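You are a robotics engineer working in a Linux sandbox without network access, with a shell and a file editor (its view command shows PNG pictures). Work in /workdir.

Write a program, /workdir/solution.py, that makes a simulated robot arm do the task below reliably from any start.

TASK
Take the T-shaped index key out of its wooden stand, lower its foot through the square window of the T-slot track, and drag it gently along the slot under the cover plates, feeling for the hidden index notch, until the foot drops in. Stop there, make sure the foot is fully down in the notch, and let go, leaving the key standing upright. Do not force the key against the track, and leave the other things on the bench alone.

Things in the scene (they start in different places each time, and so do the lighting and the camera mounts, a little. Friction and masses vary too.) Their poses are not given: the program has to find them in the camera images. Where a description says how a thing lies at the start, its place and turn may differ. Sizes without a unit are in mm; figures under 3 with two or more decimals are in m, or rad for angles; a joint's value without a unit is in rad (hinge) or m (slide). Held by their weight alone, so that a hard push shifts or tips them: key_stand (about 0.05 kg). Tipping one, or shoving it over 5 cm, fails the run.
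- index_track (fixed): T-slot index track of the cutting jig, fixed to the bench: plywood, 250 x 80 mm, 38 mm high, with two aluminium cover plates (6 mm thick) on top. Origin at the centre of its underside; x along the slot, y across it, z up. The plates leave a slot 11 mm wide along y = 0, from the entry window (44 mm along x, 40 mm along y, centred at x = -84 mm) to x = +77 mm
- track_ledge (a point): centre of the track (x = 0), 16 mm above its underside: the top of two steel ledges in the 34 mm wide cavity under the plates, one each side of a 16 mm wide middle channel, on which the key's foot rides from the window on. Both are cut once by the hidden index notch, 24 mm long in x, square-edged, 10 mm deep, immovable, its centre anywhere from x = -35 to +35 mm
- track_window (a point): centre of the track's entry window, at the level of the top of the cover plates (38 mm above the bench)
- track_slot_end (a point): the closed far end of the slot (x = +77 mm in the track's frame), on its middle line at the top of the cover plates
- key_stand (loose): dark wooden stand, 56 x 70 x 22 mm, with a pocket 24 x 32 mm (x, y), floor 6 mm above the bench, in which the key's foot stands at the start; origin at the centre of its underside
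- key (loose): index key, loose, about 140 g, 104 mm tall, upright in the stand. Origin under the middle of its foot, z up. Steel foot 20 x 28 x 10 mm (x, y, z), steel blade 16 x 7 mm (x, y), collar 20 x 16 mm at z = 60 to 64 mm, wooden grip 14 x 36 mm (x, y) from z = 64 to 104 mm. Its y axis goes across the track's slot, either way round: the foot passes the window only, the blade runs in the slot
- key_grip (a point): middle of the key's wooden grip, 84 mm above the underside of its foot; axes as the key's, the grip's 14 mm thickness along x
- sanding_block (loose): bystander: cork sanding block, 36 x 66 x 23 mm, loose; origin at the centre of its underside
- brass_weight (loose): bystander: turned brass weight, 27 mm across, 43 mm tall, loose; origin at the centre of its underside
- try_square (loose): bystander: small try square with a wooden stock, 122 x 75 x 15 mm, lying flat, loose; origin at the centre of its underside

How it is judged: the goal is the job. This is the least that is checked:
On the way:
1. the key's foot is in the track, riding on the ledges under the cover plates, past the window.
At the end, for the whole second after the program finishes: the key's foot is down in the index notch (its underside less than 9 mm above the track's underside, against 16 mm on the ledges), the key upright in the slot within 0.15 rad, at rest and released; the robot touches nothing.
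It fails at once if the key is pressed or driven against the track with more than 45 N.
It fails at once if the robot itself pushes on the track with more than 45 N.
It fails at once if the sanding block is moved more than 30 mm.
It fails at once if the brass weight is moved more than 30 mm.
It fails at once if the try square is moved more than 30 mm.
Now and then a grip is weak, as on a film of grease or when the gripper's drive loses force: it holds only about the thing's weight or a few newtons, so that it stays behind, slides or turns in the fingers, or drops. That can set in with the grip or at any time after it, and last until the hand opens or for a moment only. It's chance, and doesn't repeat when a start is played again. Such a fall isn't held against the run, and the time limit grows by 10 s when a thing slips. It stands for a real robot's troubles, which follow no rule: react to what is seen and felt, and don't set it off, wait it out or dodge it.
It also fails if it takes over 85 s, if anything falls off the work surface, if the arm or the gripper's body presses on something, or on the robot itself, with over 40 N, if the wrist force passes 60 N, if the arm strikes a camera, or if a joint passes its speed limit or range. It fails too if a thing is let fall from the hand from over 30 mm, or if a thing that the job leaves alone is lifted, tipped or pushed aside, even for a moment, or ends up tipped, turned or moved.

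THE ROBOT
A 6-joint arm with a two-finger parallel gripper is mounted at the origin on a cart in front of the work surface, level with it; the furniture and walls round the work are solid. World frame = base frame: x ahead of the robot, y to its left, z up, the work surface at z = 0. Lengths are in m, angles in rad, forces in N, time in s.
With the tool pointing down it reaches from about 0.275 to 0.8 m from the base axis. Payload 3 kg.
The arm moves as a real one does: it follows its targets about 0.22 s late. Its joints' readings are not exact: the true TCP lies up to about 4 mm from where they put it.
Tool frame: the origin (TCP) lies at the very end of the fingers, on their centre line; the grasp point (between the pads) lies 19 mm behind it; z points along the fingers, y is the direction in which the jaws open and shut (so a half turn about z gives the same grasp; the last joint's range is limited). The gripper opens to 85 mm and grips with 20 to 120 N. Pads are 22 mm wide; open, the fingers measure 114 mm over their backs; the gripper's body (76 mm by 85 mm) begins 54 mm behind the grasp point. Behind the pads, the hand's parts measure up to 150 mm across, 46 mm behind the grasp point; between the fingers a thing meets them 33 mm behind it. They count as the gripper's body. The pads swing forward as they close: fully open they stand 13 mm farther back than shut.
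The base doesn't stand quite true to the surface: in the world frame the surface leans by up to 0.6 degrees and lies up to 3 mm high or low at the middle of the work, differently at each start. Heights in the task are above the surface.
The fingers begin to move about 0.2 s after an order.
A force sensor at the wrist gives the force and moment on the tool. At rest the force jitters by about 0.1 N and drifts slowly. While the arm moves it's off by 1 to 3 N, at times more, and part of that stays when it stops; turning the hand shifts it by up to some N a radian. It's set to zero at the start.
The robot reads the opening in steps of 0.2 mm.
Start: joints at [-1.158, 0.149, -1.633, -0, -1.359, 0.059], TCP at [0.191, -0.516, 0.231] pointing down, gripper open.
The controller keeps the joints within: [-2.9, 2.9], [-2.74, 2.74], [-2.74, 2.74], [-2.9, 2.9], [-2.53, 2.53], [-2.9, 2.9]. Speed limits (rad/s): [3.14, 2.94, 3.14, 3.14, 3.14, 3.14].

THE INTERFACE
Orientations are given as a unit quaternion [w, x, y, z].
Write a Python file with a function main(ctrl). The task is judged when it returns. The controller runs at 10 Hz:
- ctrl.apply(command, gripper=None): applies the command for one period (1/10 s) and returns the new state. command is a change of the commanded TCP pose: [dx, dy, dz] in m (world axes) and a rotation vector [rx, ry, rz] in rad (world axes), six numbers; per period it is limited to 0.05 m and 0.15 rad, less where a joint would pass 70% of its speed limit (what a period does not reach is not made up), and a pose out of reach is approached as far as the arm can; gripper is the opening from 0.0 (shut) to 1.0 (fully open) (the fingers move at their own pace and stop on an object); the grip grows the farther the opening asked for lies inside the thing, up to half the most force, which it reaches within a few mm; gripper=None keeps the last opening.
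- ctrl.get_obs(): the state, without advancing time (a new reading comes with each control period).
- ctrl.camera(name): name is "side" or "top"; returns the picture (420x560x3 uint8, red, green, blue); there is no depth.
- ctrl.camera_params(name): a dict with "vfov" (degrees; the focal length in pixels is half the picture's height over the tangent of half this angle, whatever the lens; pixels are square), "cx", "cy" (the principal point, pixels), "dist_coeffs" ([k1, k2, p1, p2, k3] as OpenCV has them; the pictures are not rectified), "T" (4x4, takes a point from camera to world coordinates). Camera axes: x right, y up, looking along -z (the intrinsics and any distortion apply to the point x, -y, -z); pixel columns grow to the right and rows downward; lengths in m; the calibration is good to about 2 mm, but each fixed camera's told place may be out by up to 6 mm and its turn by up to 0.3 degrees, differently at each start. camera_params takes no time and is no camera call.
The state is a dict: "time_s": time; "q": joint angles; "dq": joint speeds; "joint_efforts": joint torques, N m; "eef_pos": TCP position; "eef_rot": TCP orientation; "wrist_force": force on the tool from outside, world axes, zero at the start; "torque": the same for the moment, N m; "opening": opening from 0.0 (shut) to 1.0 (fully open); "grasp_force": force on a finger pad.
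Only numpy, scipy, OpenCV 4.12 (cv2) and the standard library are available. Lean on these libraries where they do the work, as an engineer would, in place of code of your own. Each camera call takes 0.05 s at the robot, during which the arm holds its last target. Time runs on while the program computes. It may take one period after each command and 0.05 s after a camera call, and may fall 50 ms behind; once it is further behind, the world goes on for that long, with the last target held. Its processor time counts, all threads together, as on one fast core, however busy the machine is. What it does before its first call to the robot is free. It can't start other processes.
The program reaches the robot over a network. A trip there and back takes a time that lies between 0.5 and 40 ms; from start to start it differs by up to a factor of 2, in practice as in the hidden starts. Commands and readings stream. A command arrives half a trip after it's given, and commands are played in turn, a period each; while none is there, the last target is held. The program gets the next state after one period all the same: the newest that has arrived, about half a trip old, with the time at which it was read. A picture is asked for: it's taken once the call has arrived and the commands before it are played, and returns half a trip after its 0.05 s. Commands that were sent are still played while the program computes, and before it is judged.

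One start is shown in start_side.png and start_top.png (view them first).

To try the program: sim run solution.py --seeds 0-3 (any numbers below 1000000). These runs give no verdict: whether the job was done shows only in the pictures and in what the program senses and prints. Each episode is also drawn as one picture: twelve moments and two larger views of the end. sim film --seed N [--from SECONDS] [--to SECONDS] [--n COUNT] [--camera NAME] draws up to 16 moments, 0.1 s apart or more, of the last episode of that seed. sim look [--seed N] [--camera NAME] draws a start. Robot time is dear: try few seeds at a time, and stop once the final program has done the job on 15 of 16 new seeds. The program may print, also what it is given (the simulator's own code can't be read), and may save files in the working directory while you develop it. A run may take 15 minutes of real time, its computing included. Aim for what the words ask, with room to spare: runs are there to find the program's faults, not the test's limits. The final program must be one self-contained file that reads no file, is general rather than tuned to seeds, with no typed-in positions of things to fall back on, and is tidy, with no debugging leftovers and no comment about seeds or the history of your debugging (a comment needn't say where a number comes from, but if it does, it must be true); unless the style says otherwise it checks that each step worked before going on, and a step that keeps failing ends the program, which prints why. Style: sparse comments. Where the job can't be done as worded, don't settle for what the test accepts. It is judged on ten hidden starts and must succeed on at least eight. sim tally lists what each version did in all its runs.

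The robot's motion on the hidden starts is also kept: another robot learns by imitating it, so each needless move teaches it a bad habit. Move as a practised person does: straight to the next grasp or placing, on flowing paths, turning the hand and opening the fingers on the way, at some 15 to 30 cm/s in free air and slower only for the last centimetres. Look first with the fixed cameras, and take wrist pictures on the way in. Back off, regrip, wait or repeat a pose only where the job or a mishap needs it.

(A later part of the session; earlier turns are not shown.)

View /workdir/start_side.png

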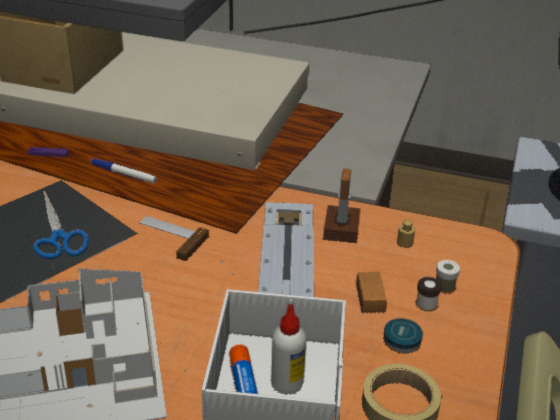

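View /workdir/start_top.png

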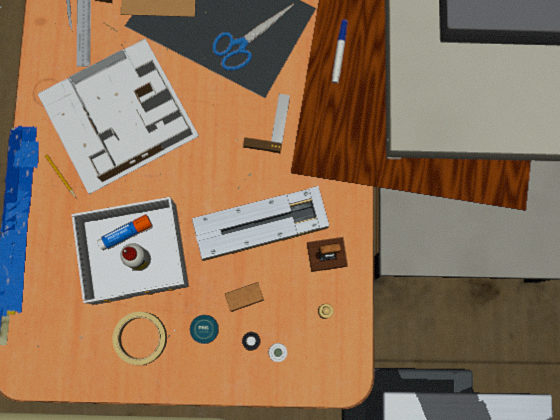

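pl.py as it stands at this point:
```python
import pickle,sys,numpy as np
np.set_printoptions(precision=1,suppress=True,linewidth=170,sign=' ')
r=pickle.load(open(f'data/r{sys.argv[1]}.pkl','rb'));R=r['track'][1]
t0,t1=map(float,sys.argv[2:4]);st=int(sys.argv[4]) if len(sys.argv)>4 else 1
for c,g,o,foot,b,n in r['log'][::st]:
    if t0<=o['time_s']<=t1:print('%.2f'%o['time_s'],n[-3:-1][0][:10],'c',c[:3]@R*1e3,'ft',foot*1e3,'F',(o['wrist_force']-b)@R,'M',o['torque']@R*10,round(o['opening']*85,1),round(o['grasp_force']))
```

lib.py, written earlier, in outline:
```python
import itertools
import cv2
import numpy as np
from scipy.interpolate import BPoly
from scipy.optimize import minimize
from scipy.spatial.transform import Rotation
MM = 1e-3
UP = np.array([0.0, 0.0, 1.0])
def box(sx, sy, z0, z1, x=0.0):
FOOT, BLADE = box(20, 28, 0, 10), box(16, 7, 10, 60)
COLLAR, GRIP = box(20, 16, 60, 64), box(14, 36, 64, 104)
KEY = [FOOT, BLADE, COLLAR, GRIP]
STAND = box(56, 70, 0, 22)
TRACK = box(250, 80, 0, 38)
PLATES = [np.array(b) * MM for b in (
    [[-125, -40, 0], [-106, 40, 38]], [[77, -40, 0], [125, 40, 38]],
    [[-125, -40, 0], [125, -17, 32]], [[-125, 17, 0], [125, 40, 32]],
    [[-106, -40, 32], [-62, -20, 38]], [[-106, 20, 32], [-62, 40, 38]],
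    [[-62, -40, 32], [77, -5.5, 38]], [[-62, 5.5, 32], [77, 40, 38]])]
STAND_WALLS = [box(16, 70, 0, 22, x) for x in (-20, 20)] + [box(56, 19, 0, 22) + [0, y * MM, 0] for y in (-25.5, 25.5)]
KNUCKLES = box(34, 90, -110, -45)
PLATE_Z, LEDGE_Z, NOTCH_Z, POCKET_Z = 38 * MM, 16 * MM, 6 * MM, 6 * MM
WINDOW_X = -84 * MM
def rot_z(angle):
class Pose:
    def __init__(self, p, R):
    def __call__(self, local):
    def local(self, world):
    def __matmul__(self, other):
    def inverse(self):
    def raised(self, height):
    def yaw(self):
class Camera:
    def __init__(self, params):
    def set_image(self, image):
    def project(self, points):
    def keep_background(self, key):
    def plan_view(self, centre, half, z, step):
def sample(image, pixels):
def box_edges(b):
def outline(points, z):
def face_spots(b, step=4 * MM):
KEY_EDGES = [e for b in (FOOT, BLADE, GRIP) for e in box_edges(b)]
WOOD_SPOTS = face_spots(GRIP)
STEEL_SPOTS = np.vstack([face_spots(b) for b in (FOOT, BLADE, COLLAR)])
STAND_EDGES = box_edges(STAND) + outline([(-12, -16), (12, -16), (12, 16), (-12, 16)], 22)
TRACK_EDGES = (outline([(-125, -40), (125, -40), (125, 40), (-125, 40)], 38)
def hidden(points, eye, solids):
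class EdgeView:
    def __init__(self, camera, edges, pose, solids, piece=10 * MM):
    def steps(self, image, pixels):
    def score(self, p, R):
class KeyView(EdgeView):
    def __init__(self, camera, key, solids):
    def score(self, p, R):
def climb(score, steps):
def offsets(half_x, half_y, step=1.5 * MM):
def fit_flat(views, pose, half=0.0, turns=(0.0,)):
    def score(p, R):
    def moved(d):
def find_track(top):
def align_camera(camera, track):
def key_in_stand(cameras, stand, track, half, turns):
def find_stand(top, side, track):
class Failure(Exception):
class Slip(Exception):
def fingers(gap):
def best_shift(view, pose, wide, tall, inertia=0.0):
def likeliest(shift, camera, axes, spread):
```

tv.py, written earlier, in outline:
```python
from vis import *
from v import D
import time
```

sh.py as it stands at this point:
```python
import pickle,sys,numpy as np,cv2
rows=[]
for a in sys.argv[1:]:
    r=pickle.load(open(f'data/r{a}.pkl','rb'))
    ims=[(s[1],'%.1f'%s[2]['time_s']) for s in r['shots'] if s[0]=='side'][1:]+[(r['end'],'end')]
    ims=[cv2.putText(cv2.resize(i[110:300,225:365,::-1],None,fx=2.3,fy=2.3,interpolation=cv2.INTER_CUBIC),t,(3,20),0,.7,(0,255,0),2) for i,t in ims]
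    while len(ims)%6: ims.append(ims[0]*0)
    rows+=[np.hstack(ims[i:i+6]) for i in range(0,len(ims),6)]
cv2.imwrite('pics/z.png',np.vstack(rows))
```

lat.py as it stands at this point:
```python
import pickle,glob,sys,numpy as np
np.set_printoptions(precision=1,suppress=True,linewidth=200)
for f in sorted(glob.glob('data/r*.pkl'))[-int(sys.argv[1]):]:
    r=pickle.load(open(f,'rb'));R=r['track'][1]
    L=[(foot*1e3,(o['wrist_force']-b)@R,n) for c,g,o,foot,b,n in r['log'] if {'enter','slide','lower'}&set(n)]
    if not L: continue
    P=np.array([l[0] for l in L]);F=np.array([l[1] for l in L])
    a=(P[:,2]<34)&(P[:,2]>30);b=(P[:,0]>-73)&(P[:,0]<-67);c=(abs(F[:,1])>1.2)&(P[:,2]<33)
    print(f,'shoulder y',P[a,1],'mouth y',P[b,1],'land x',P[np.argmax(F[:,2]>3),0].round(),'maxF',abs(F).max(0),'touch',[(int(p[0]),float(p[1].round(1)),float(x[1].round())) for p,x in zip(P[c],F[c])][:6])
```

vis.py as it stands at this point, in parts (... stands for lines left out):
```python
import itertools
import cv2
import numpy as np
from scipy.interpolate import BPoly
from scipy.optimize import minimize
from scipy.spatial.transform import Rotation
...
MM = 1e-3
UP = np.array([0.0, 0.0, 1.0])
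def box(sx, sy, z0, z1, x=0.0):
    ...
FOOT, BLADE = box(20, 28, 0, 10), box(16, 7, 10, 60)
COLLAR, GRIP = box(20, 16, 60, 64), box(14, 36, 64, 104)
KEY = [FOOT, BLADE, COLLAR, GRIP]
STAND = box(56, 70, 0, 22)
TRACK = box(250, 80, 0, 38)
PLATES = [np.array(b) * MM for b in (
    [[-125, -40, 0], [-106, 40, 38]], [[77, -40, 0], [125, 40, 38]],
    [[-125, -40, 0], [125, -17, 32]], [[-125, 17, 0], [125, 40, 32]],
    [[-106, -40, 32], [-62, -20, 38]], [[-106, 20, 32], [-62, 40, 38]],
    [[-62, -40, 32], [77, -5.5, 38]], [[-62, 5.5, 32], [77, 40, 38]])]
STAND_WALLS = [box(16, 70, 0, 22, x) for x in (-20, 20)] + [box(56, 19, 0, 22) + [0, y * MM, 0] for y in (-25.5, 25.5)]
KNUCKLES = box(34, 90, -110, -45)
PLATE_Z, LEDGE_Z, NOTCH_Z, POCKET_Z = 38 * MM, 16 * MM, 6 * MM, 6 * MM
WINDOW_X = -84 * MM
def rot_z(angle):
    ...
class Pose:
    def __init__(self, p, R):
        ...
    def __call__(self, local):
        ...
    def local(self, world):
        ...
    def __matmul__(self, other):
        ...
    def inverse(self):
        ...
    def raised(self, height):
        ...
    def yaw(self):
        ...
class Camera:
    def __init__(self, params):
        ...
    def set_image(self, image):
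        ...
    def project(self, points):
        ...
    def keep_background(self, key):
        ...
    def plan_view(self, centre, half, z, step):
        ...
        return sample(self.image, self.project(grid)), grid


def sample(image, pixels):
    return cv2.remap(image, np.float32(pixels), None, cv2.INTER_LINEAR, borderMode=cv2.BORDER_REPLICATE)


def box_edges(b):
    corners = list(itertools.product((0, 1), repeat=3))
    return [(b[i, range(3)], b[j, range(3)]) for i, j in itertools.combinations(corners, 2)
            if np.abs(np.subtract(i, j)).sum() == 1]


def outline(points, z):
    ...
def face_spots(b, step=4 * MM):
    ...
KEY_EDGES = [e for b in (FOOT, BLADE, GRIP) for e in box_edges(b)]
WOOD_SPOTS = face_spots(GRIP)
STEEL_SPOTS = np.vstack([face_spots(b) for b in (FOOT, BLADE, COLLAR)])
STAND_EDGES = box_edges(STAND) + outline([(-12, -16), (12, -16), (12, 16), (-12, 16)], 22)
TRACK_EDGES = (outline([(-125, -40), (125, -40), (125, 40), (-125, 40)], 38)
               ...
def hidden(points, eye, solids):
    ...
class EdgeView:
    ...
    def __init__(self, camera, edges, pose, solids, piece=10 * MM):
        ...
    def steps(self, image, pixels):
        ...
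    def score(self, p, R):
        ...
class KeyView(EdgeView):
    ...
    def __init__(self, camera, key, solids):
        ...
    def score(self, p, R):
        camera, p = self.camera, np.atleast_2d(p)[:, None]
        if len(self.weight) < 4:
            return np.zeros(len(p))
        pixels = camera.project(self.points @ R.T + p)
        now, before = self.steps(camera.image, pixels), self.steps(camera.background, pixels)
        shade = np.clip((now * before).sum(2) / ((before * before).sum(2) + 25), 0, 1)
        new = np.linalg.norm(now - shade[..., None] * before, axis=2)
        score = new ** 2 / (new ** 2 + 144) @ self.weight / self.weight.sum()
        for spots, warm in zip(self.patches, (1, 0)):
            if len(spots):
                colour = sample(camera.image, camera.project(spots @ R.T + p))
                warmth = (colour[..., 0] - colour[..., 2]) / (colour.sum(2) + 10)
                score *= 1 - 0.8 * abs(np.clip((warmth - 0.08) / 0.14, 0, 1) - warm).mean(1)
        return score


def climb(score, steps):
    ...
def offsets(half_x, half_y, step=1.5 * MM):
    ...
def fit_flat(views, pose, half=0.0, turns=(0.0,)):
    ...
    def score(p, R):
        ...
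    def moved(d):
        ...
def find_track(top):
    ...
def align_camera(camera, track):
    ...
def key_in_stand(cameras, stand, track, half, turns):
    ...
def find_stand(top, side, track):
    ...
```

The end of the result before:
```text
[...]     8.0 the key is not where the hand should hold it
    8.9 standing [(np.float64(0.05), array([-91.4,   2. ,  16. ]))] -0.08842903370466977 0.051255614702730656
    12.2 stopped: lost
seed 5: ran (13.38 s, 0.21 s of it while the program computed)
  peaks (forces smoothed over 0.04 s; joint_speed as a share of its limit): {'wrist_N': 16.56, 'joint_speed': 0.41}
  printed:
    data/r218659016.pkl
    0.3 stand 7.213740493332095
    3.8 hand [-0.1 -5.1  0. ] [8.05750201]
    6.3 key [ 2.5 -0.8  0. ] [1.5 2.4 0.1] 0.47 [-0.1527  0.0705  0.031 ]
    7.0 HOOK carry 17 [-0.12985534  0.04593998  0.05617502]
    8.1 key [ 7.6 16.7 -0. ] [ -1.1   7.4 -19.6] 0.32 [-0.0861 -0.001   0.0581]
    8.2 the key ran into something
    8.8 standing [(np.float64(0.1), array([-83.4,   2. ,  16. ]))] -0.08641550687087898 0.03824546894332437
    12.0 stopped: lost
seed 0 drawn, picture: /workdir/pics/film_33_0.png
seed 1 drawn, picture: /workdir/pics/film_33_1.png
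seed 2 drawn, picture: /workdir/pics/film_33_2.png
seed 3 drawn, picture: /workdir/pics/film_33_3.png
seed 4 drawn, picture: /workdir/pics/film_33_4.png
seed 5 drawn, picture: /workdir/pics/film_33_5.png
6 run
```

```bash
cd /workdir; sed -i "s/if {'enter','slide','lower'}/if {'enter','drag','lower'}/" lat.py; python3 lat.py 9; python3 pl.py 218626535 10 17;  python3 sh.py 218620521 218626535 218644619 218659016; cat > ends.py <<'E'
import pickle,sys,numpy as np,cv2
c=[]
for a in sys.argv[1:]:
    r=pickle.load(open(f'data/r{a}.pkl','rb'))
    i=[k for k,s in enumerate(r['shots']) if s[0]=='top'][1]
    t,s=r['shots'][i][1],r['shots'][i+1][1]
    c.append(np.vstack([cv2.resize(x[:,:,::-1],None,fx=2.8,fy=2.8,interpolation=cv2.INTER_CUBIC) for x in(t[150:300,260:400],s[130:280,230:370])]))
cv2.imwrite('pics/z1.png',np.hstack(c))
E
python3 ends.py 218646268 218644619 218645611 218658576 218659016
```

View /workdir/pics/z.png

View /workdir/pics/z1.png

```text
data/r218620521.pkl shoulder y [-0.4 -0.2 -0.2] mouth y [-0.8 -0.7 -0.7] land x -83.0 maxF [ 2.   1.5 12.1] touch [(-13, -0.6, 2.0)]
data/r218625358.pkl shoulder y [-0.5 -0.6 -0.5 -0.2] mouth y [-0.7 -0.4 -0.4 -0.5] land x -58.0 maxF [2.2 1.4 8.3] touch [(-83, 1.3, -1.0)]
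data/r218626535.pkl shoulder y [-0.7 -0.4  0.2] mouth y [-0.2  0.1  0.1] land x -60.0 maxF [7.8 1.1 3.4] touch []
data/r218653904.pkl shoulder y [-0.1 -0.4 -0.4] mouth y [ 0.1 -0.  -0.5 -0.8] land x -84.0 maxF [2.2 9.8 8.7] touch [(-82, -0.2, -3.0), (-32, 0.0, -2.0), (-32, 0.2, -3.0), (-32, 0.2, -4.0), (-32, 0.3, -6.0), (-32, 0.5, -9.0)]
data/r218658576.pkl shoulder y [] mouth y [] land x -89.0 maxF [0.6 0.3 0.4] touch []
data/r218659016.pkl shoulder y [] mouth y [] land x -87.0 maxF [ 3.4  0.8 16.6] touch []
10.03 steer c [ 0.2  0.1 -1.1] ft [-85.7  -0.1  27.7] F [-0.1  0.1 -0.2] M [-0.2 -0.  -0.1] 13.6 22
10.13 steer c [ 0.2  0.  -1.1] ft [-85.5  -0.1  26.6] F [ 0.2  0.1  0.1] M [ 0.  -0.1 -0.1] 13.6 22
10.23 steer c [ 0.2  0.  -1.1] ft [-85.4  -0.1  25.5] F [-0.2 -0.   0.1] M [ 0.   0.  -0.1] 13.6 22
10.33 steer c [ 0.2 -0.  -1.1] ft [-85.2  -0.1  24.4] F [-0.1 -0.2 -0.2] M [-0.1  0.  -0.2] 13.6 22
10.43 steer c [ 0.2 -0.  -1.1] ft [-85.   -0.1  23.3] F [ 0.  -0.   0.2] M [ 0.  -0.1 -0.2] 13.6 22
10.53 steer c [ 0.5  0.  -0.2] ft [-84.8  -0.1  22.2] F [-0.  -0.  -0.1] M [-0.   0.  -0.1] 13.6 22
10.63 steer c [ 0.8  0.  -0.2] ft [-84.6  -0.1  21.1] F [ 0.  -0.   0.2] M [ 0.1 -0.  -0.1] 13.6 22
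10.73 steer c [ 1.1 -0.  -0.2] ft [-84.3  -0.   20.2] F [-0.1 -0.   0.2] M [-0.   0.  -0.2] 13.6 22
10.83 steer c [ 1.4 -0.1 -0.2] ft [-83.9   0.1  19.6] F [-0.3  0.1  0.1] M [ 0.   0.  -0.1] 13.6 22
10.93 steer c [ 1.6 -0.2 -0.2] ft [-83.4   0.5  18.9] F [-0.   0.5 -0.2] M [ 0. -0. -0.] 13.6 22
11.03 steer c [ 1.6 -0.3 -0.2] ft [-82.8   1.1  18. ] F [ 0.1 -0.1 -0.1] M [ 0.1 -0.1 -0.1] 13.6 22
11.13 steer c [ 1.6 -0.4 -0.2] ft [-82.1   2.   17. ] F [-0.8  0.   2.1] M [-0.1  1.3  0. ] 13.6 22
11.23 steer c [ 1.6 -0.4 -0.2] ft [-81.2   2.8  16. ] F [-0.   0.3  0.1] M [-0.1 -0.  -0.1] 13.6 22
11.33 steer c [ 1.6  0.6 -0.2] ft [-79.1   1.5  16.4] F [-0.5  0.1  0.2] M [-0.1 -0.1 -0.3] 13.6 22
11.43 steer c [ 1.6  0.7 -0.2] ft [-76.8   0.1  17. ] F [ 0.3  0.2 -0.1] M [-0.1  0.1 -0.1] 13.6 22
11.53 steer c [ 1.6  0.4 -0.2] ft [-74.9  -0.7  17.3] F [-0.3 -0.3 -0.2] M [-0.   0.1 -0. ] 13.6 22
11.63 steer c [ 1.6 -0.  -0.2] ft [-73.2  -0.6  17.3] F [-0.1 -0.2 -0.4] M [-0.   0.  -0.2] 13.6 22
11.73 steer c [ 1.6 -0.2 -0.3] ft [-71.5  -0.2  17.2] F [-0.1 -0.2  0.2] M [ 0.1  0.  -0. ] 13.6 22
11.83 steer c [ 1.6 -0.1 -0.2] ft [-69.8   0.1  17.1] F [-0.4  0.2  0. ] M [-0.  0. -0.] 13.6 22
11.93 steer c [ 1.6 -0.  -0.2] ft [-68.2   0.1  16.9] F [-0.2 -0.3 -0.2] M [-0.1  0.  -0.1] 13.6 22
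12.03 steer c [ 1.6  0.1 -0.2] ft [-66.6  -0.   16.7] F [-0.1 -0.3 -0.2] M [ 0.1 -0.  -0.1] 13.6 22
12.13 steer c [ 1.6  0.1 -0.2] ft [-65.   -0.2  16.4] F [ 0.   0.4 -0.1] M [-0.  -0.  -0.1] 13.6 22
12.23 steer c [ 1.6  0.  -0.2] ft [-63.3  -0.2  16.2] F [-0.4 -0.1  1.2] M [ 0.2  0.6 -0.1] 13.6 22
12.33 steer c [ 1.6  0.  -0.2] ft [-61.7  -0.2  16. ] F [-0.1  0.1  3. ] M [ 0.1  1.4  0. ] 13.6 22
12.43 steer c [ 1.6  0.1 -0.1] ft [-60.1  -0.4  15.9] F [-0.9  0.   3.3] M [-0.   1.6 -0. ] 13.6 22
12.53 steer c [ 1.6  0.1 -0.1] ft [-58.4  -0.5  15.8] F [-0.7 -0.1  2.7] M [-0.   1.6 -0. ] 13.6 22
12.63 steer c [ 1.6 -0.  -0.1] ft [-56.8  -0.4  15.6] F [-0.5  0.1  2.9] M [-0.1  1.6 -0.1] 13.6 22
12.73 steer c [ 1.6 -0.  -0.1] ft [-55.2  -0.4  15.3] F [-0.7 -0.3  2.9] M [ 0.   1.7 -0.1] 13.6 22
12.83 steer c [ 1.6 -0.  -0.1] ft [-53.6  -0.3  15.1] F [-0.5 -0.1  3.1] M [-0.   1.5 -0.1] 13.6 22
12.93 steer c [ 1.6  0.1 -0.1] ft [-51.9  -0.4  14.9] F [-0.4 -0.4  2.7] M [ 0.1  1.5 -0.1] 13.6 22
13.03 steer c [ 1.6  0.  -0.1] ft [-50.2  -0.5  14.8] F [-0.8 -0.3  2.3] M [ 0.2  1.6 -0.1] 13.6 22
13.13 steer c [ 1.6  0.1 -0.1] ft [-48.6  -0.6  14.7] F [-0.7 -0.2  2.6] M [-0.   1.6  0. ] 13.6 22
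13.23 steer c [ 1.   0.  -0.1] ft [-46.9  -0.7  14.5] F [-0.8 -0.   2.4] M [-0.   1.6 -0. ] 13.6 22
13.33 steer c [ 1.   0.  -0.1] ft [-45.2  -0.7  14.4] F [-0.3 -0.4  2.6] M [-0.2  1.4 -0.1] 13.6 22
13.43 steer c [ 1.  -0.3 -0.1] ft [-44.1  -0.2  14.3] F [-0.7 -0.   3.1] M [-0.   1.5 -0.1] 13.6 22
13.53 steer c [ 1.  -0.1 -0.1] ft [-43.    0.   14.1] F [-1.2 -0.3  3. ] M [ 0.1  1.6 -0.2] 13.6 22
13.63 steer c [ 1.  -0.  -0.1] ft [-42.    0.1  14. ] F [-0.7 -0.2  3.3] M [ 0.   1.5 -0.1] 13.6 22
13.73 steer c [ 1.   0.  -0.1] ft [-41.   -0.   13.8] F [-0.4  0.3  2.9] M [ 0.   1.7 -0.1] 13.6 22
13.83 steer c [ 1.   0.  -0.1] ft [-40.   -0.1  13.7] F [-0.4 -0.2  2.7] M [ 0.4  1.4 -0.1] 13.6 22
13.93 steer c [ 1.   0.1 -0.1] ft [-39.2  -0.3  13.6] F [-0.3 -0.1  3.2] M [-0.   1.7 -0.1] 13.6 22
14.03 steer c [ 1.   0.  -0.1] ft [-38.4  -0.4  13.5] F [-0.4  0.2  3. ] M [-0.1  1.6 -0.1] 13.6 22
14.13 steer c [ 1.  -0.  -0.1] ft [-37.3  -0.4  13.4] F [-0.5  0.3  3. ] M [-0.   1.7 -0.1] 13.6 22
14.23 steer c [ 1.  -0.  -0.1] ft [-36.3  -0.3  13.3] F [-0.2 -0.1 -0.3] M [-0.   0.1 -0.2] 13.6 21
14.33 steer c [ 1.  -0.1 -0.3] ft [-35.3  -0.1  13.1] F [-2.4 -0.2  0.4] M [ 0.   6.2  0.1] 13.6 21
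14.43 steer c [ 1.  -0.1 -0.2] ft [-34.6   0.1  12.6] F [-5.  -0.4  0.4] M [-0.4 12.1  0.4] 13.6 21
14.53 steer c [ 1.  -0.2 -0.2] ft [-34.2   0.5  12.4] F [-6.9 -0.3  1.2] M [-0.1 17.9  0.3] 13.6 22
14.63 drag c [-4.  0.  0.] ft [-33.6   0.5  12.2] F [-7.5 -0.2  0.8] M [  0.2  19.4   0.4] 13.9 22
14.73 lower c [-0.4 -0.  -0.4] ft [-32.9   0.4  12. ] F [-7.5 -0.1  0.5] M [-0.  19.   0.4] 13.9 22
14.83 lower c [-0.4 -0.  -0.5] ft [-32.8   0.4  11.8] F [-7.5 -0.1  0.3] M [-0.1 19.   0.5] 13.9 22
14.93 lower c [-0.4  0.  -0.6] ft [-32.8   0.4  11.8] F [-7.5 -0.1  0.3] M [-0.2 19.1  0.5] 13.9 22
15.03 lower c [-0.4  0.  -0.7] ft [-32.8   0.4  11.8] F [-7.4 -0.1  0.4] M [-0.2 19.   0.3] 13.9 22
15.13 lower c [-0.4  0.  -0.8] ft [-32.8   0.4  11.8] F [-7.4 -0.2  0.4] M [-0.2 18.9  0.3] 13.9 22
15.23 lower c [-0.4  0.  -0.9] ft [-32.9   0.4  11.8] F [-7.5 -0.1  0.4] M [-0.1 18.9  0.3] 13.9 22
15.33 lower c [-0.4 -0.  -0.9] ft [-32.9   0.4  11.8] F [-7.4  0.   0.4] M [-0.  19.   0.3] 13.9 22
15.43 lower c [-0.4 -0.  -0.9] ft [-32.9   0.4  11.8] F [-7.5  0.2  0.6] M [  0.3  19.2   0.1] 13.9 22
15.53 lower c [-0.4  0.  -0.9] ft [-32.8   0.4  11.8] F [-7.6 -0.2  1.4] M [-0.2 20.6  0.2] 14.1 23
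15.63 lower c [-0.4  0.  -0.9] ft [-32.7   0.2  11.4] F [-7.6 -0.2  1.4] M [-0.1 19.7  0.2] 14.1 22
15.73 lower c [-0.4  0.  -0.9] ft [-32.7   0.3  10.7] F [-7.8 -0.1  1.1] M [-0.3 19.3  0.2] 14.1 22
15.83 lower c [-0.4 -0.  -0.9] ft [-32.8   0.3  10. ] F [-7.5 -0.1  1.2] M [-0.3 18.4  0.2] 14.1 21
15.93 lower c [-0.4  0.  -0.4] ft [-32.9   0.5   8.8] F [-7.1 -0.3  1.1] M [-0.2 17.8 -0. ] 14.1 20
16.03 lower c [-0.3  0.  -0.4] ft [-33.    0.7   7.8] F [-7.  -0.2  1. ] M [-0.3 17.4  0. ] 14.1 19
16.13 lower c [-0.3  0.  -0.4] ft [-33.1   0.8   7. ] F [-6.8 -0.2  1. ] M [-0.4 16.9  0. ] 14.1 18
16.23 lower c [-0.3  0.  -0.4] ft [-33.2   0.9   6.5] F [-7.4 -0.2  1.2] M [-0.2 17.8 -0. ] 13.9 20
16.33 lower c [-0.4  0.  -0.4] ft [-33.2   1.    6.1] F [-6.8 -0.1  1.2] M [  0.1  16.8   0.1] 13.9 21
16.43 lower c [-0.3 -0.  -0.4] ft [-33.9   0.9   5.6] F [-5.6  0.3  0.7] M [  0.4  14.4   0. ] 13.6 21
16.53 lower c [-0.2  0.  -0.4] ft [-34.2   0.7   5.2] F [-4.8  0.2  0.8] M [ 0.4 12.3 -0. ] 13.6 21
16.63 lower c [-0.2  0.  -0.4] ft [-34.3   0.6   4.8] F [-2.3  0.3  0.4] M [ 0.5  6.3 -0.1] 13.6 21
16.73 lower c [-0.   0.  -0.4] ft [-34.6   0.1   4.1] F [ 0.9  0.   3.4] M [ 0.4 -2.  -0.1] 13.6 22
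16.83 run c [ 0.  0.  1.] ft [-35.6  -0.8   2.7] F [  9.    5.   17.9] M [ 12.  -22.2   0.2] 13.2 61
16.93 let_go c [ 0.  0.  0.] ft [-36.2  -1.4   2.3] F [  9.6   5.4  18.1] M [ 12.4 -23.    0.1] 13.2 61
```

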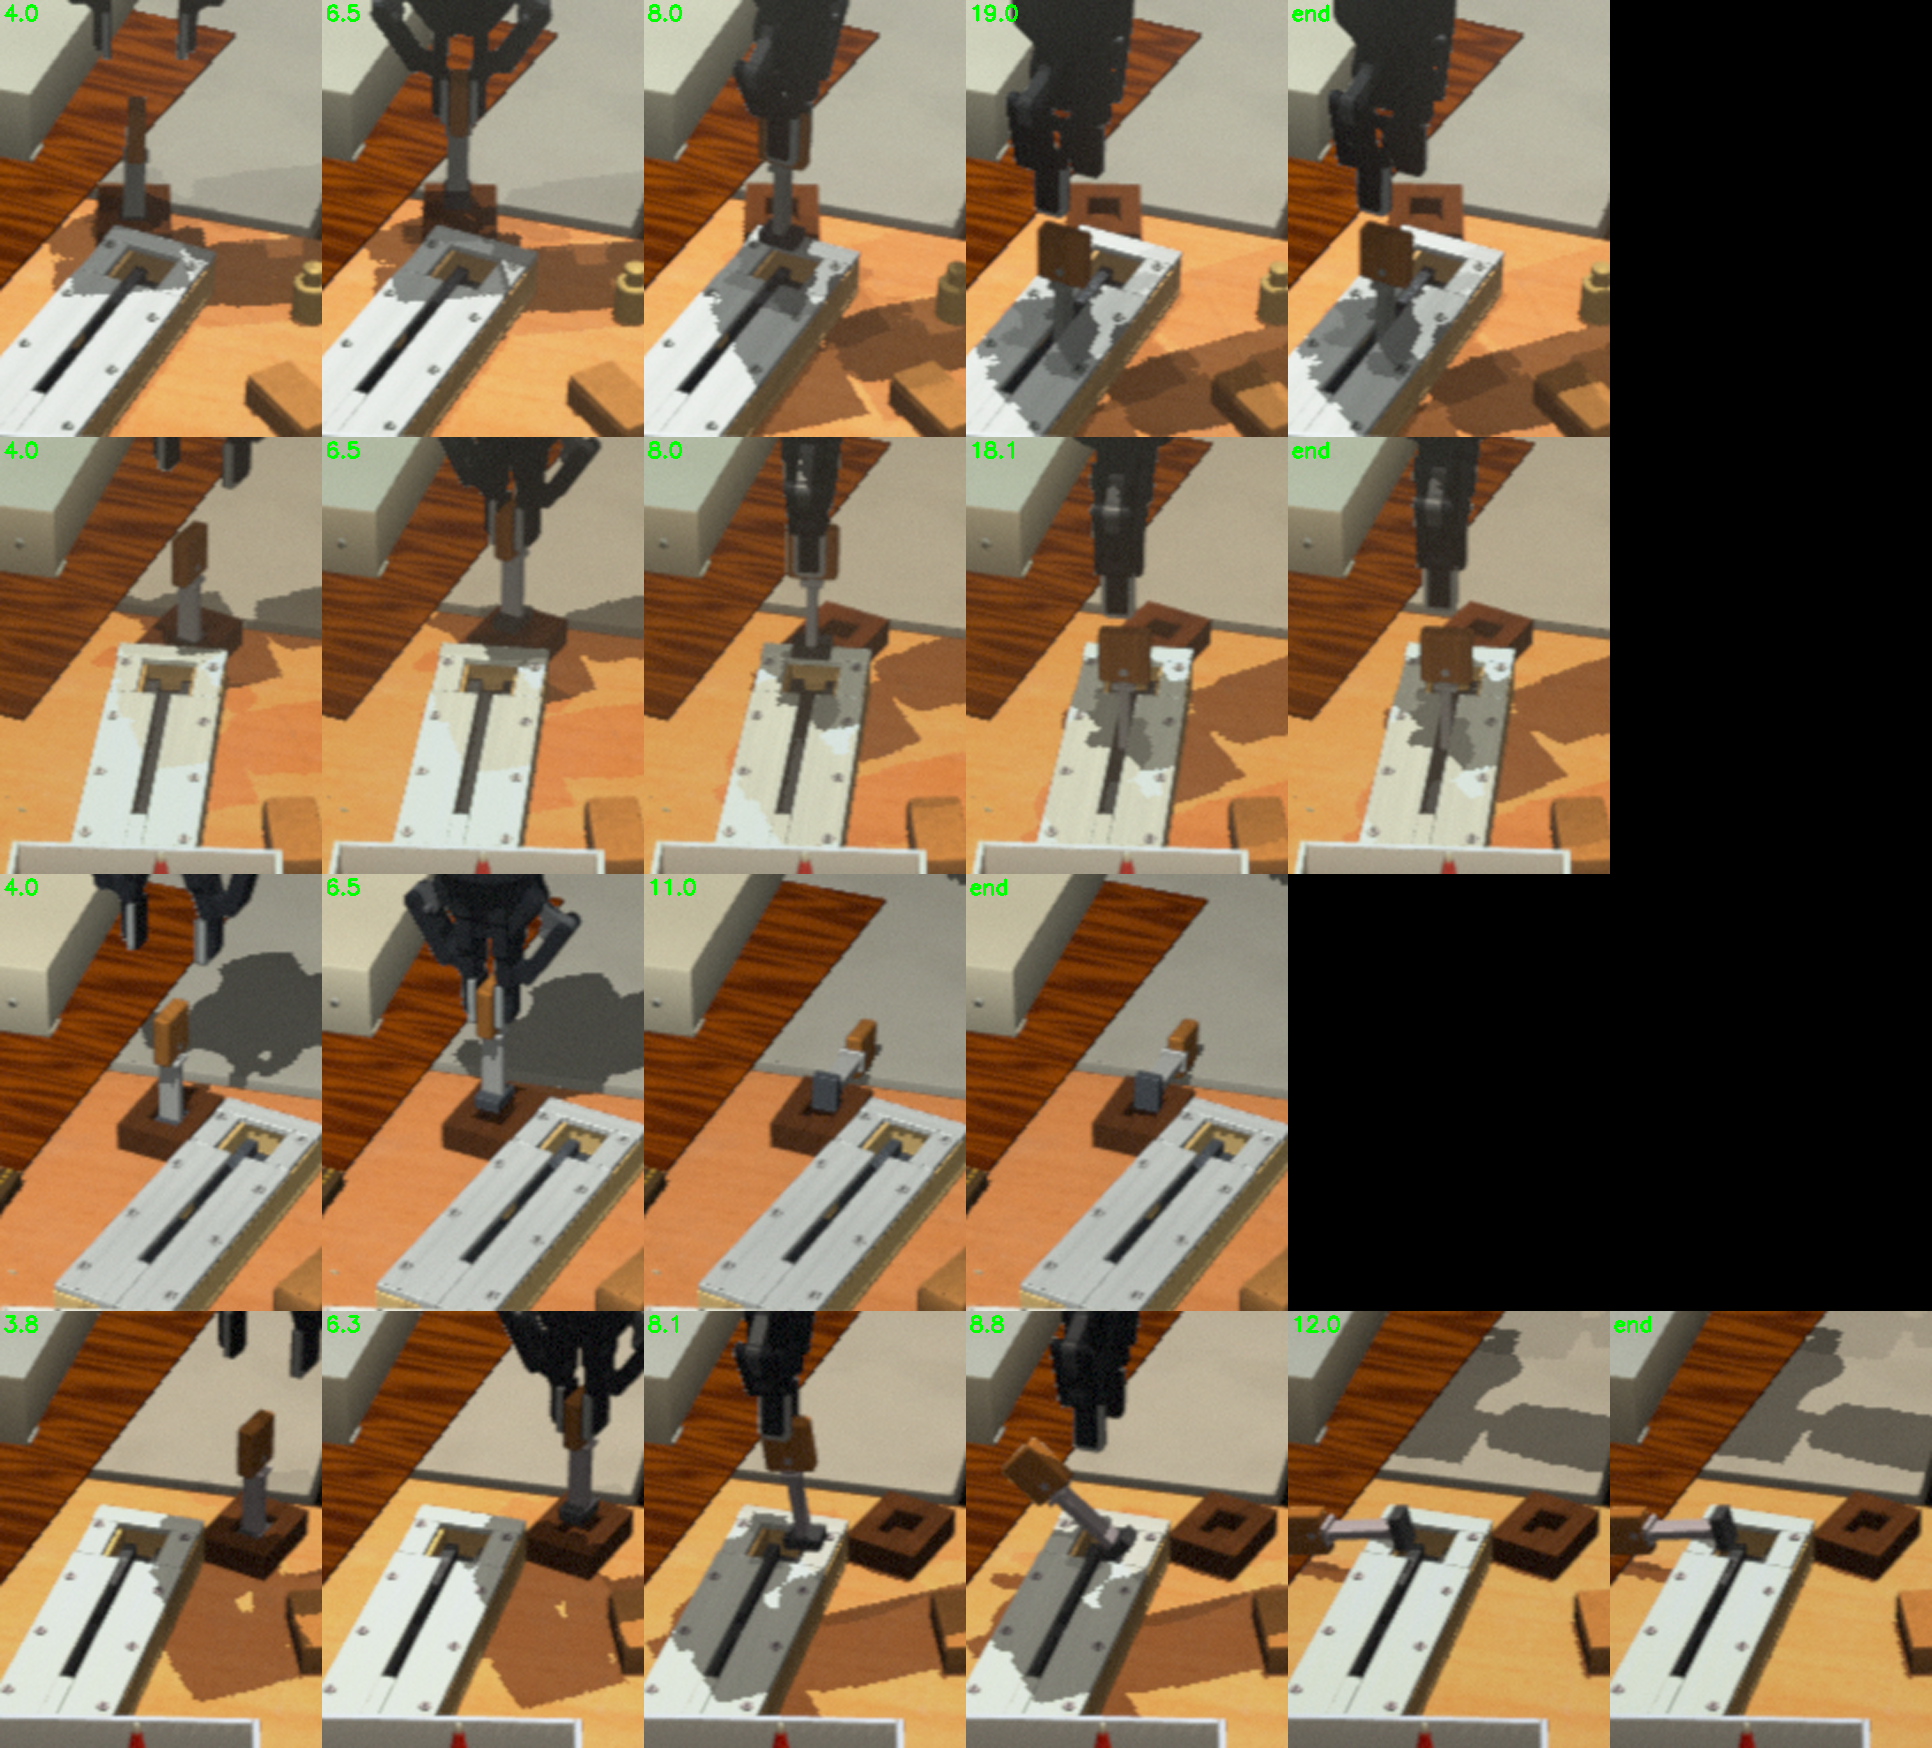

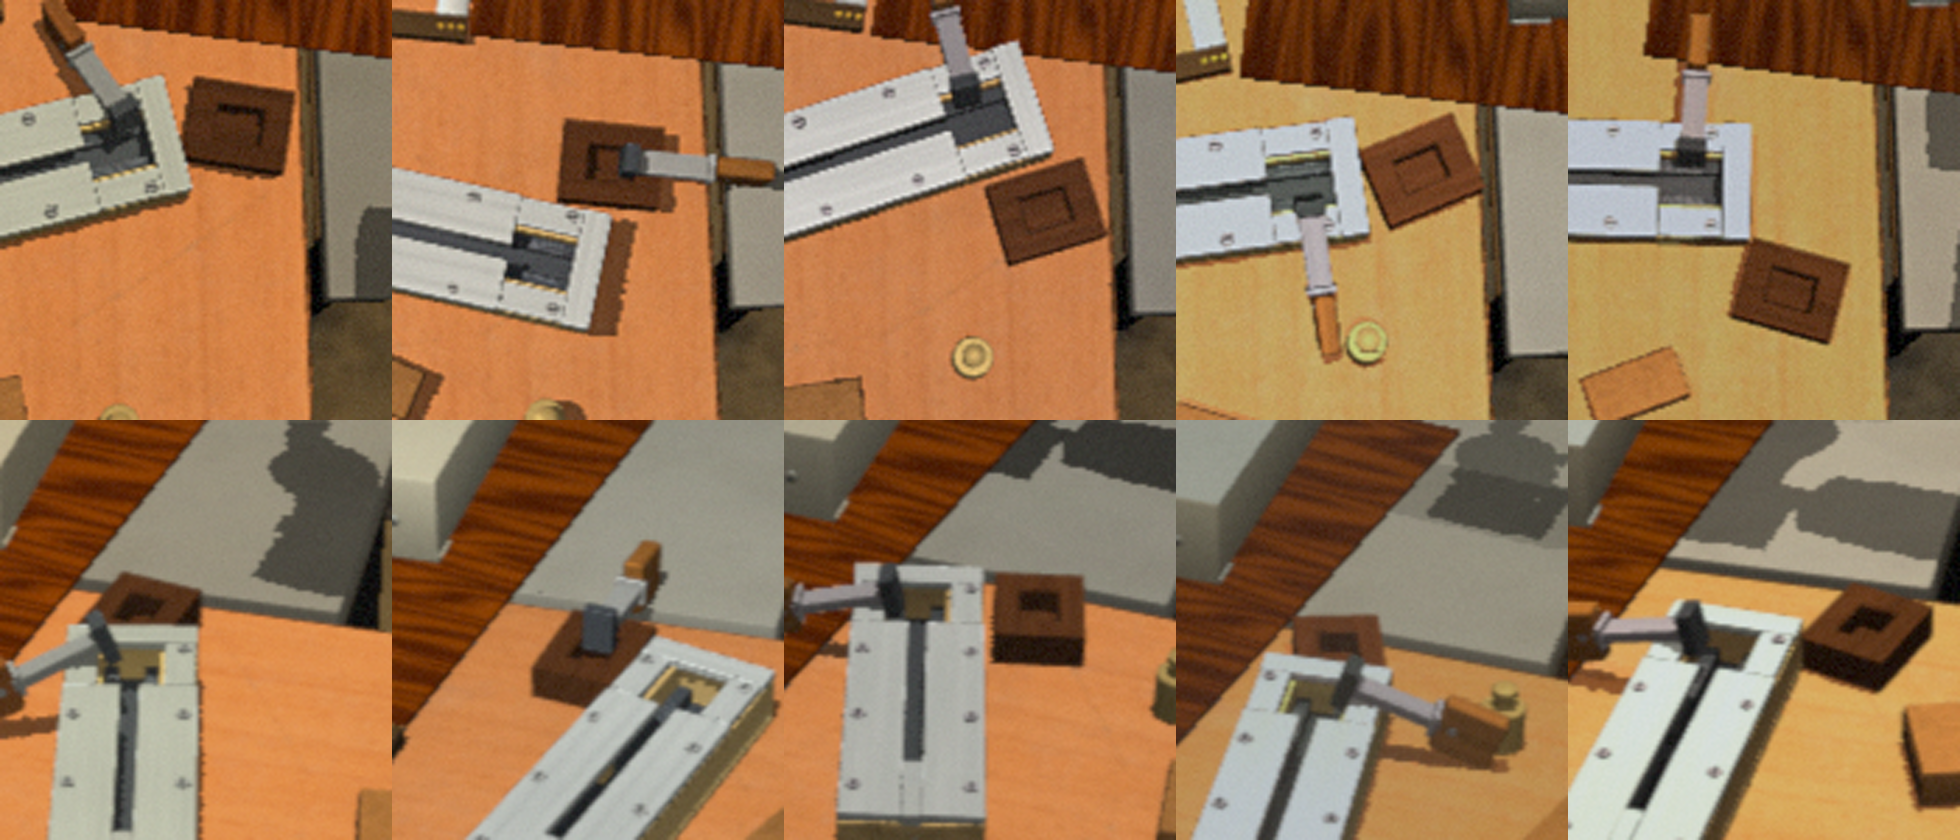

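```bash
cd /workdir; cat > gf.py <<'E'
import pickle,glob,sys,numpy as np
for f in sorted(glob.glob('data/r*.pkl'))[-int(sys.argv[1]):]:
    r=pickle.load(open(f,'rb'));prev=None;out=[]
    for c,g,o,foot,b,n in r['log']:
        v=o['grasp_force']
        if prev is None or abs(v-prev)>8: out.append('%.1f:%d(%.1f)'%(o['time_s'],v,o['opening']*85));prev=v
    print(f,*out[1:])
E
python3 gf.py 15
cat >> vis.py <<'E'


def turned(pose, rotvec, about):
    """The pose turned by rotvec, in its own axes, about one of its own points."""
    R = pose.R @ Rotation.from_rotvec(rotvec).as_matrix()
    return Pose(pose(about) - R @ about, R)


def changed_materials(camera):
    """Maps of what has newly appeared in the picture: steel in channel 0, wood in channel 1."""
    change = np.linalg.norm(np.log((camera.image + 20) / (camera.background + 20)), axis=2)
    change, wood = np.clip(change / 0.3 - 0.3, 0, 1), warmth(camera.image)
    maps = np.dstack([change * (1 - wood), change * wood])
    return cv2.GaussianBlur(maps, (0, 0), 1.5) - 0.7 * cv2.blur(maps, (25, 25))


def find_loose_key(cameras, near, solids):
    """Searches around a point for the key in any attitude; returns its pose and score."""
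    maps = [changed_materials(c) for c in cameras]

    def support(points, channel):
        return sum(sample(m, c.project(points))[..., channel] for c, m in zip(cameras, maps))

    blades = np.array([offsets(0.14, 0.14, 4 * MM) + [*near[:2], z] for z in np.arange(6, 80, 5) * MM])
    blades = blades.reshape(-1, 3)[np.argsort(-support(blades, 0).ravel())[:500]]
    n = np.arange(400)
    rise = 1 - 1.6 * n / len(n)
    axes = np.c_[np.cos(2.4 * n), np.sin(2.4 * n), 0 * n] * np.sqrt(1 - rise ** 2)[:, None] + np.outer(rise, UP)
    table = sum(support(blades[:, None] + (z - 40) * MM * axes, int(z > 64))
                for z in (4, 16, 28, 40, 52, 60, 68, 78, 88, 100))
    middle, guesses = 50 * MM * UP, []
    for _ in range(8):
        i, j = np.unravel_index(table.argmax(), table.shape)
        table[np.ix_(np.linalg.norm(blades - blades[i], axis=1) < 9 * MM, axes @ axes[j] > 0.97)] = -np.inf
        R = Rotation.align_vectors([axes[j]], [UP])[0].as_matrix()
        for spin in np.arange(0, np.pi, np.pi / 6):
            key = Pose(blades[i] - 40 * MM * axes[j], R @ rot_z(spin))
            places = key(np.mgrid[-1:2, -1:2, -2:3].reshape(3, -1).T * 2.5 * MM)
            scores = sum(KeyView(c, key, solids).score(places, key.R) for c in cameras)
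            guesses.append((scores.max(), Pose(places[scores.argmax()], key.R)))

    def polish(key):
        views = [KeyView(c, key, solids) for c in cameras]

        def score(d):
            moved = turned(key, d[3:], middle)
            return np.mean([view.score(moved.p + d[:3], moved.R) for view in views])

        d = climb(score, [2 * MM] * 3 + [0.06, 0.06, 0.2])
        moved = turned(key, d[3:], middle)
        return Pose(moved.p + d[:3], moved.R), score(d)

    fits = [polish(key) for _, key in sorted(guesses, key=lambda g: -g[0])[:4]]
    return polish(max(fits, key=lambda fit: fit[1])[0])
E
python3 - <<'E'
s=open('vis.py').read()
s=s.replace('''                colour = sample(camera.image, camera.project(spots @ R.T + p))
                warmth = (colour[..., 0] - colour[..., 2]) / (colour.sum(2) + 10)
                score *= 1 - 0.8 * abs(np.clip((warmth - 0.08) / 0.14, 0, 1) - warm).mean(1)
''','''                colour = sample(camera.image, camera.project(spots @ R.T + p))
                score *= 1 - 0.8 * abs(warmth(colour) - warm).mean(1)
''')
s=s.replace("def box_edges(b):",'''def warmth(colour):
    """0 for grey metal, 1 for wood."""
    return np.clip(((colour[..., 0] - colour[..., 2]) / (colour.sum(-1) + 10) - 0.08) / 0.14, 0, 1)


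def box_edges(b):''')
s=s.replace("(new ** 2 + 144)","(new ** 2 + C2)").replace("MM = 1e-3\n","MM = 1e-3\nC2 = 144\n")
open('vis.py','w').write(s)
E
cat vis.py ctl.py > lib.py; cat > s4.py <<'E'
from lib import *
from tv import draw
import pickle,glob,time,sys
np.set_printoptions(precision=2,suppress=True,linewidth=170)
ims=[]
for a in sys.argv[1:]:
    r=pickle.load(open(f'data/r{a}.pkl','rb'));tr=Pose(*r['track']);st=Pose(*r['stand'])
    top,side=Camera(r['cp']['top']),Camera(r['cp']['side']);top.set_image(r['shots'][0][1]);side.set_image(r['shots'][1][1]);align_camera(side,tr)
    for c in top,side:c.keep_background(st.raised(POCKET_Z))
    i=[k for k,s in enumerate(r['shots']) if s[0]=='top'][1]
    top.set_image(r['shots'][i][1]);side.set_image(r['shots'][i+1][1])
    sol=[(tr,b) for b in PLATES]+[(st,b) for b in STAND_WALLS]
    t=time.process_time();key,sc=find_loose_key([top,side],(st.p+tr([-.084,0,0]))/2,sol)
    print(a,sc,key.p*1e3,key.R[2],time.process_time()-t)
    ims.append(np.vstack([draw(c,r['shots'][i+k][1],[(KEY_EDGES,key,sol+[(key,b) for b in KEY])],key([0,0,.05]),w=45,s=4) for k,c in enumerate((top,side))]))
cv2.imwrite('pics/z.png',np.hstack(ims))
E
OMP_NUM_THREADS=1 python3 s4.py 218646268 218644619 218645611 218658576 218659016
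cat > s5.py <<'E'
import lib
from lib import *
import pickle,glob
np.set_printoptions(precision=2,suppress=True,linewidth=170)
for f in sorted(glob.glob('data/r*.pkl'))[:13]:
    r=pickle.load(open(f,'rb'));tr=Pose(*r['track']);st=Pose(*r['stand'])
    sh=[s for s in r['shots'] if s[0]=='side']
    if len(sh)<4: continue
    side=Camera(r['cp']['side']);side.set_image(sh[0][1]);align_camera(side,tr);side.keep_background(st.raised(POCKET_Z))
    out=[]
    for k,(n,im,o,i) in enumerate(sh[2:4]):
        side.set_image(im)
        H=Pose(o['eef_pos']+r['offset'],Rotation.from_quat(o['eef_rot'],scalar_first=True).as_matrix())
        key=Pose(tr(r['log'][i][3])+H.p-r['offset']-r['log'][i][2]['eef_pos'],H.R@(rot_z(-np.pi/2)@np.diag([1,-1,-1])).T)
        v=KeyView(side,key,[(H,b) for b in fingers(o['opening']*.085)+[KNUCKLES]]+[(tr,b) for b in PLATES]+[(st,b) for b in STAND_WALLS])
        O=offsets(.009,.024);S=O@side.pose.R.T
        for c2 in 49,144:
            lib.C2=c2;sc=v.score(key.p+S,key.R);near=abs(O[:,1])<.004
            out.append('%.2f dn%.2f up%.2f'%(sc[near].max(),sc[O[:,1]>.0055].max()/sc[near].max(),sc[O[:,1]<-.0055].max()/sc[near].max()))
    print(f[5:15],' | '.join(out))
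E
python3 s5.py
```

View /workdir/pics/z.png

```text
data/r218413488.pkl 5.2:58(13.2) 5.5:5(13.9)
data/r218415192.pkl 5.2:58(12.9) 16.2:0(22.6)
data/r218417380.pkl 5.2:59(13.2) 17.5:0(21.5)
data/r218418593.pkl 5.4:59(13.2) 18.3:0(23.8)
data/r218429946.pkl 5.2:58(13.2) 18.2:0(22.6)
data/r218433184.pkl 5.3:58(13.2) 20.3:0(22.6)
data/r218620521.pkl 5.4:59(13.2) 17.9:0(21.5)
data/r218625358.pkl 5.4:59(13.2) 20.7:0(21.5)
data/r218626535.pkl 5.4:59(13.2) 7.0:43(13.4) 7.0:22(13.6) 16.8:61(13.2) 17.0:0(22.9)
data/r218644619.pkl 5.4:59(13.2) 6.9:0(14.3)
data/r218645611.pkl 5.2:58(13.2) 7.8:0(14.3)
data/r218646268.pkl 5.2:58(12.9) 7.5:0(14.3)
data/r218653904.pkl 5.2:59(13.2) 7.1:1(14.3) 7.6:61(12.2) 11.2:0(22.9) 12.5:59(13.2) 12.7:43(13.4) 12.8:9(13.9) 13.5:0(24.7) 14.5:59(13.2) 21.1:0(24.0)
data/r218658576.pkl 5.2:59(13.2) 7.8:0(14.3)
data/r218659016.pkl 5.2:58(13.2) 7.3:0(14.3) 7.8:60(12.0) 8.6:0(21.5)
218646268 0.7008138025247039 [481.79 307.09  52.36] [ 0.11  0.93 -0.36] 0.99028406
218644619 0.6500173547964556 [474.8  240.92  30.02] [ 0.08  0.99 -0.13] 1.0848466500000002
218645611 0.7223054172630025 [513.05 273.76  49.31] [-0.01  0.97 -0.23] 1.0465315189999997
218658576 0.7686283067349646 [466.6  300.94  51.01] [-0.04 -0.95 -0.32] 1.14376648
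218659016 0.7699874609221116 [480.67 311.82  48.19] [-0.01  0.97 -0.22] 0.9786259299999998
r218114600 0.56 dn0.63 up0.75 | 0.45 dn0.59 up0.71 | 0.63 dn0.62 up0.60 | 0.56 dn0.55 up0.55
r218115234 0.59 dn0.66 up0.83 | 0.48 dn0.61 up0.82 | 0.53 dn0.77 up0.70 | 0.44 dn0.69 up0.67
r218117185 0.61 dn0.68 up0.83 | 0.53 dn0.61 up0.76 | 0.58 dn0.68 up0.72 | 0.49 dn0.65 up0.70
r218117284 0.57 dn0.62 up0.88 | 0.47 dn0.58 up0.86 | 0.59 dn0.80 up0.72 | 0.51 dn0.73 up0.69
r218415192 0.53 dn0.63 up0.75 | 0.42 dn0.58 up0.71 | 0.53 dn0.64 up0.64 | 0.47 dn0.59 up0.61
r218417380 0.53 dn0.67 up0.93 | 0.40 dn0.65 up0.98 | 0.55 dn0.68 up0.69 | 0.43 dn0.65 up0.66
r218418593 0.60 dn0.68 up0.81 | 0.52 dn0.62 up0.78 | 0.57 dn0.71 up0.69 | 0.46 dn0.67 up0.65
r218429946 0.53 dn0.58 up0.84 | 0.43 dn0.54 up0.84 | 0.53 dn0.68 up0.58 | 0.47 dn0.63 up0.55
r218433184 0.58 dn0.56 up0.89 | 0.49 dn0.53 up0.85 | 0.67 dn0.61 up0.65 | 0.58 dn0.54 up0.56
r218620521 0.41 dn0.64 up1.11 | 0.31 dn0.61 up1.20 | 0.39 dn0.70 up0.61 | 0.32 dn0.66 up0.54
r218625358 0.51 dn0.69 up0.84 | 0.40 dn0.65 up0.83 | 0.52 dn0.62 up0.65 | 0.43 dn0.61 up0.62
r218626535 0.44 dn0.53 up0.78 | 0.33 dn0.50 up0.80 | 0.57 dn0.72 up0.53 | 0.49 dn0.65 up0.45
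```

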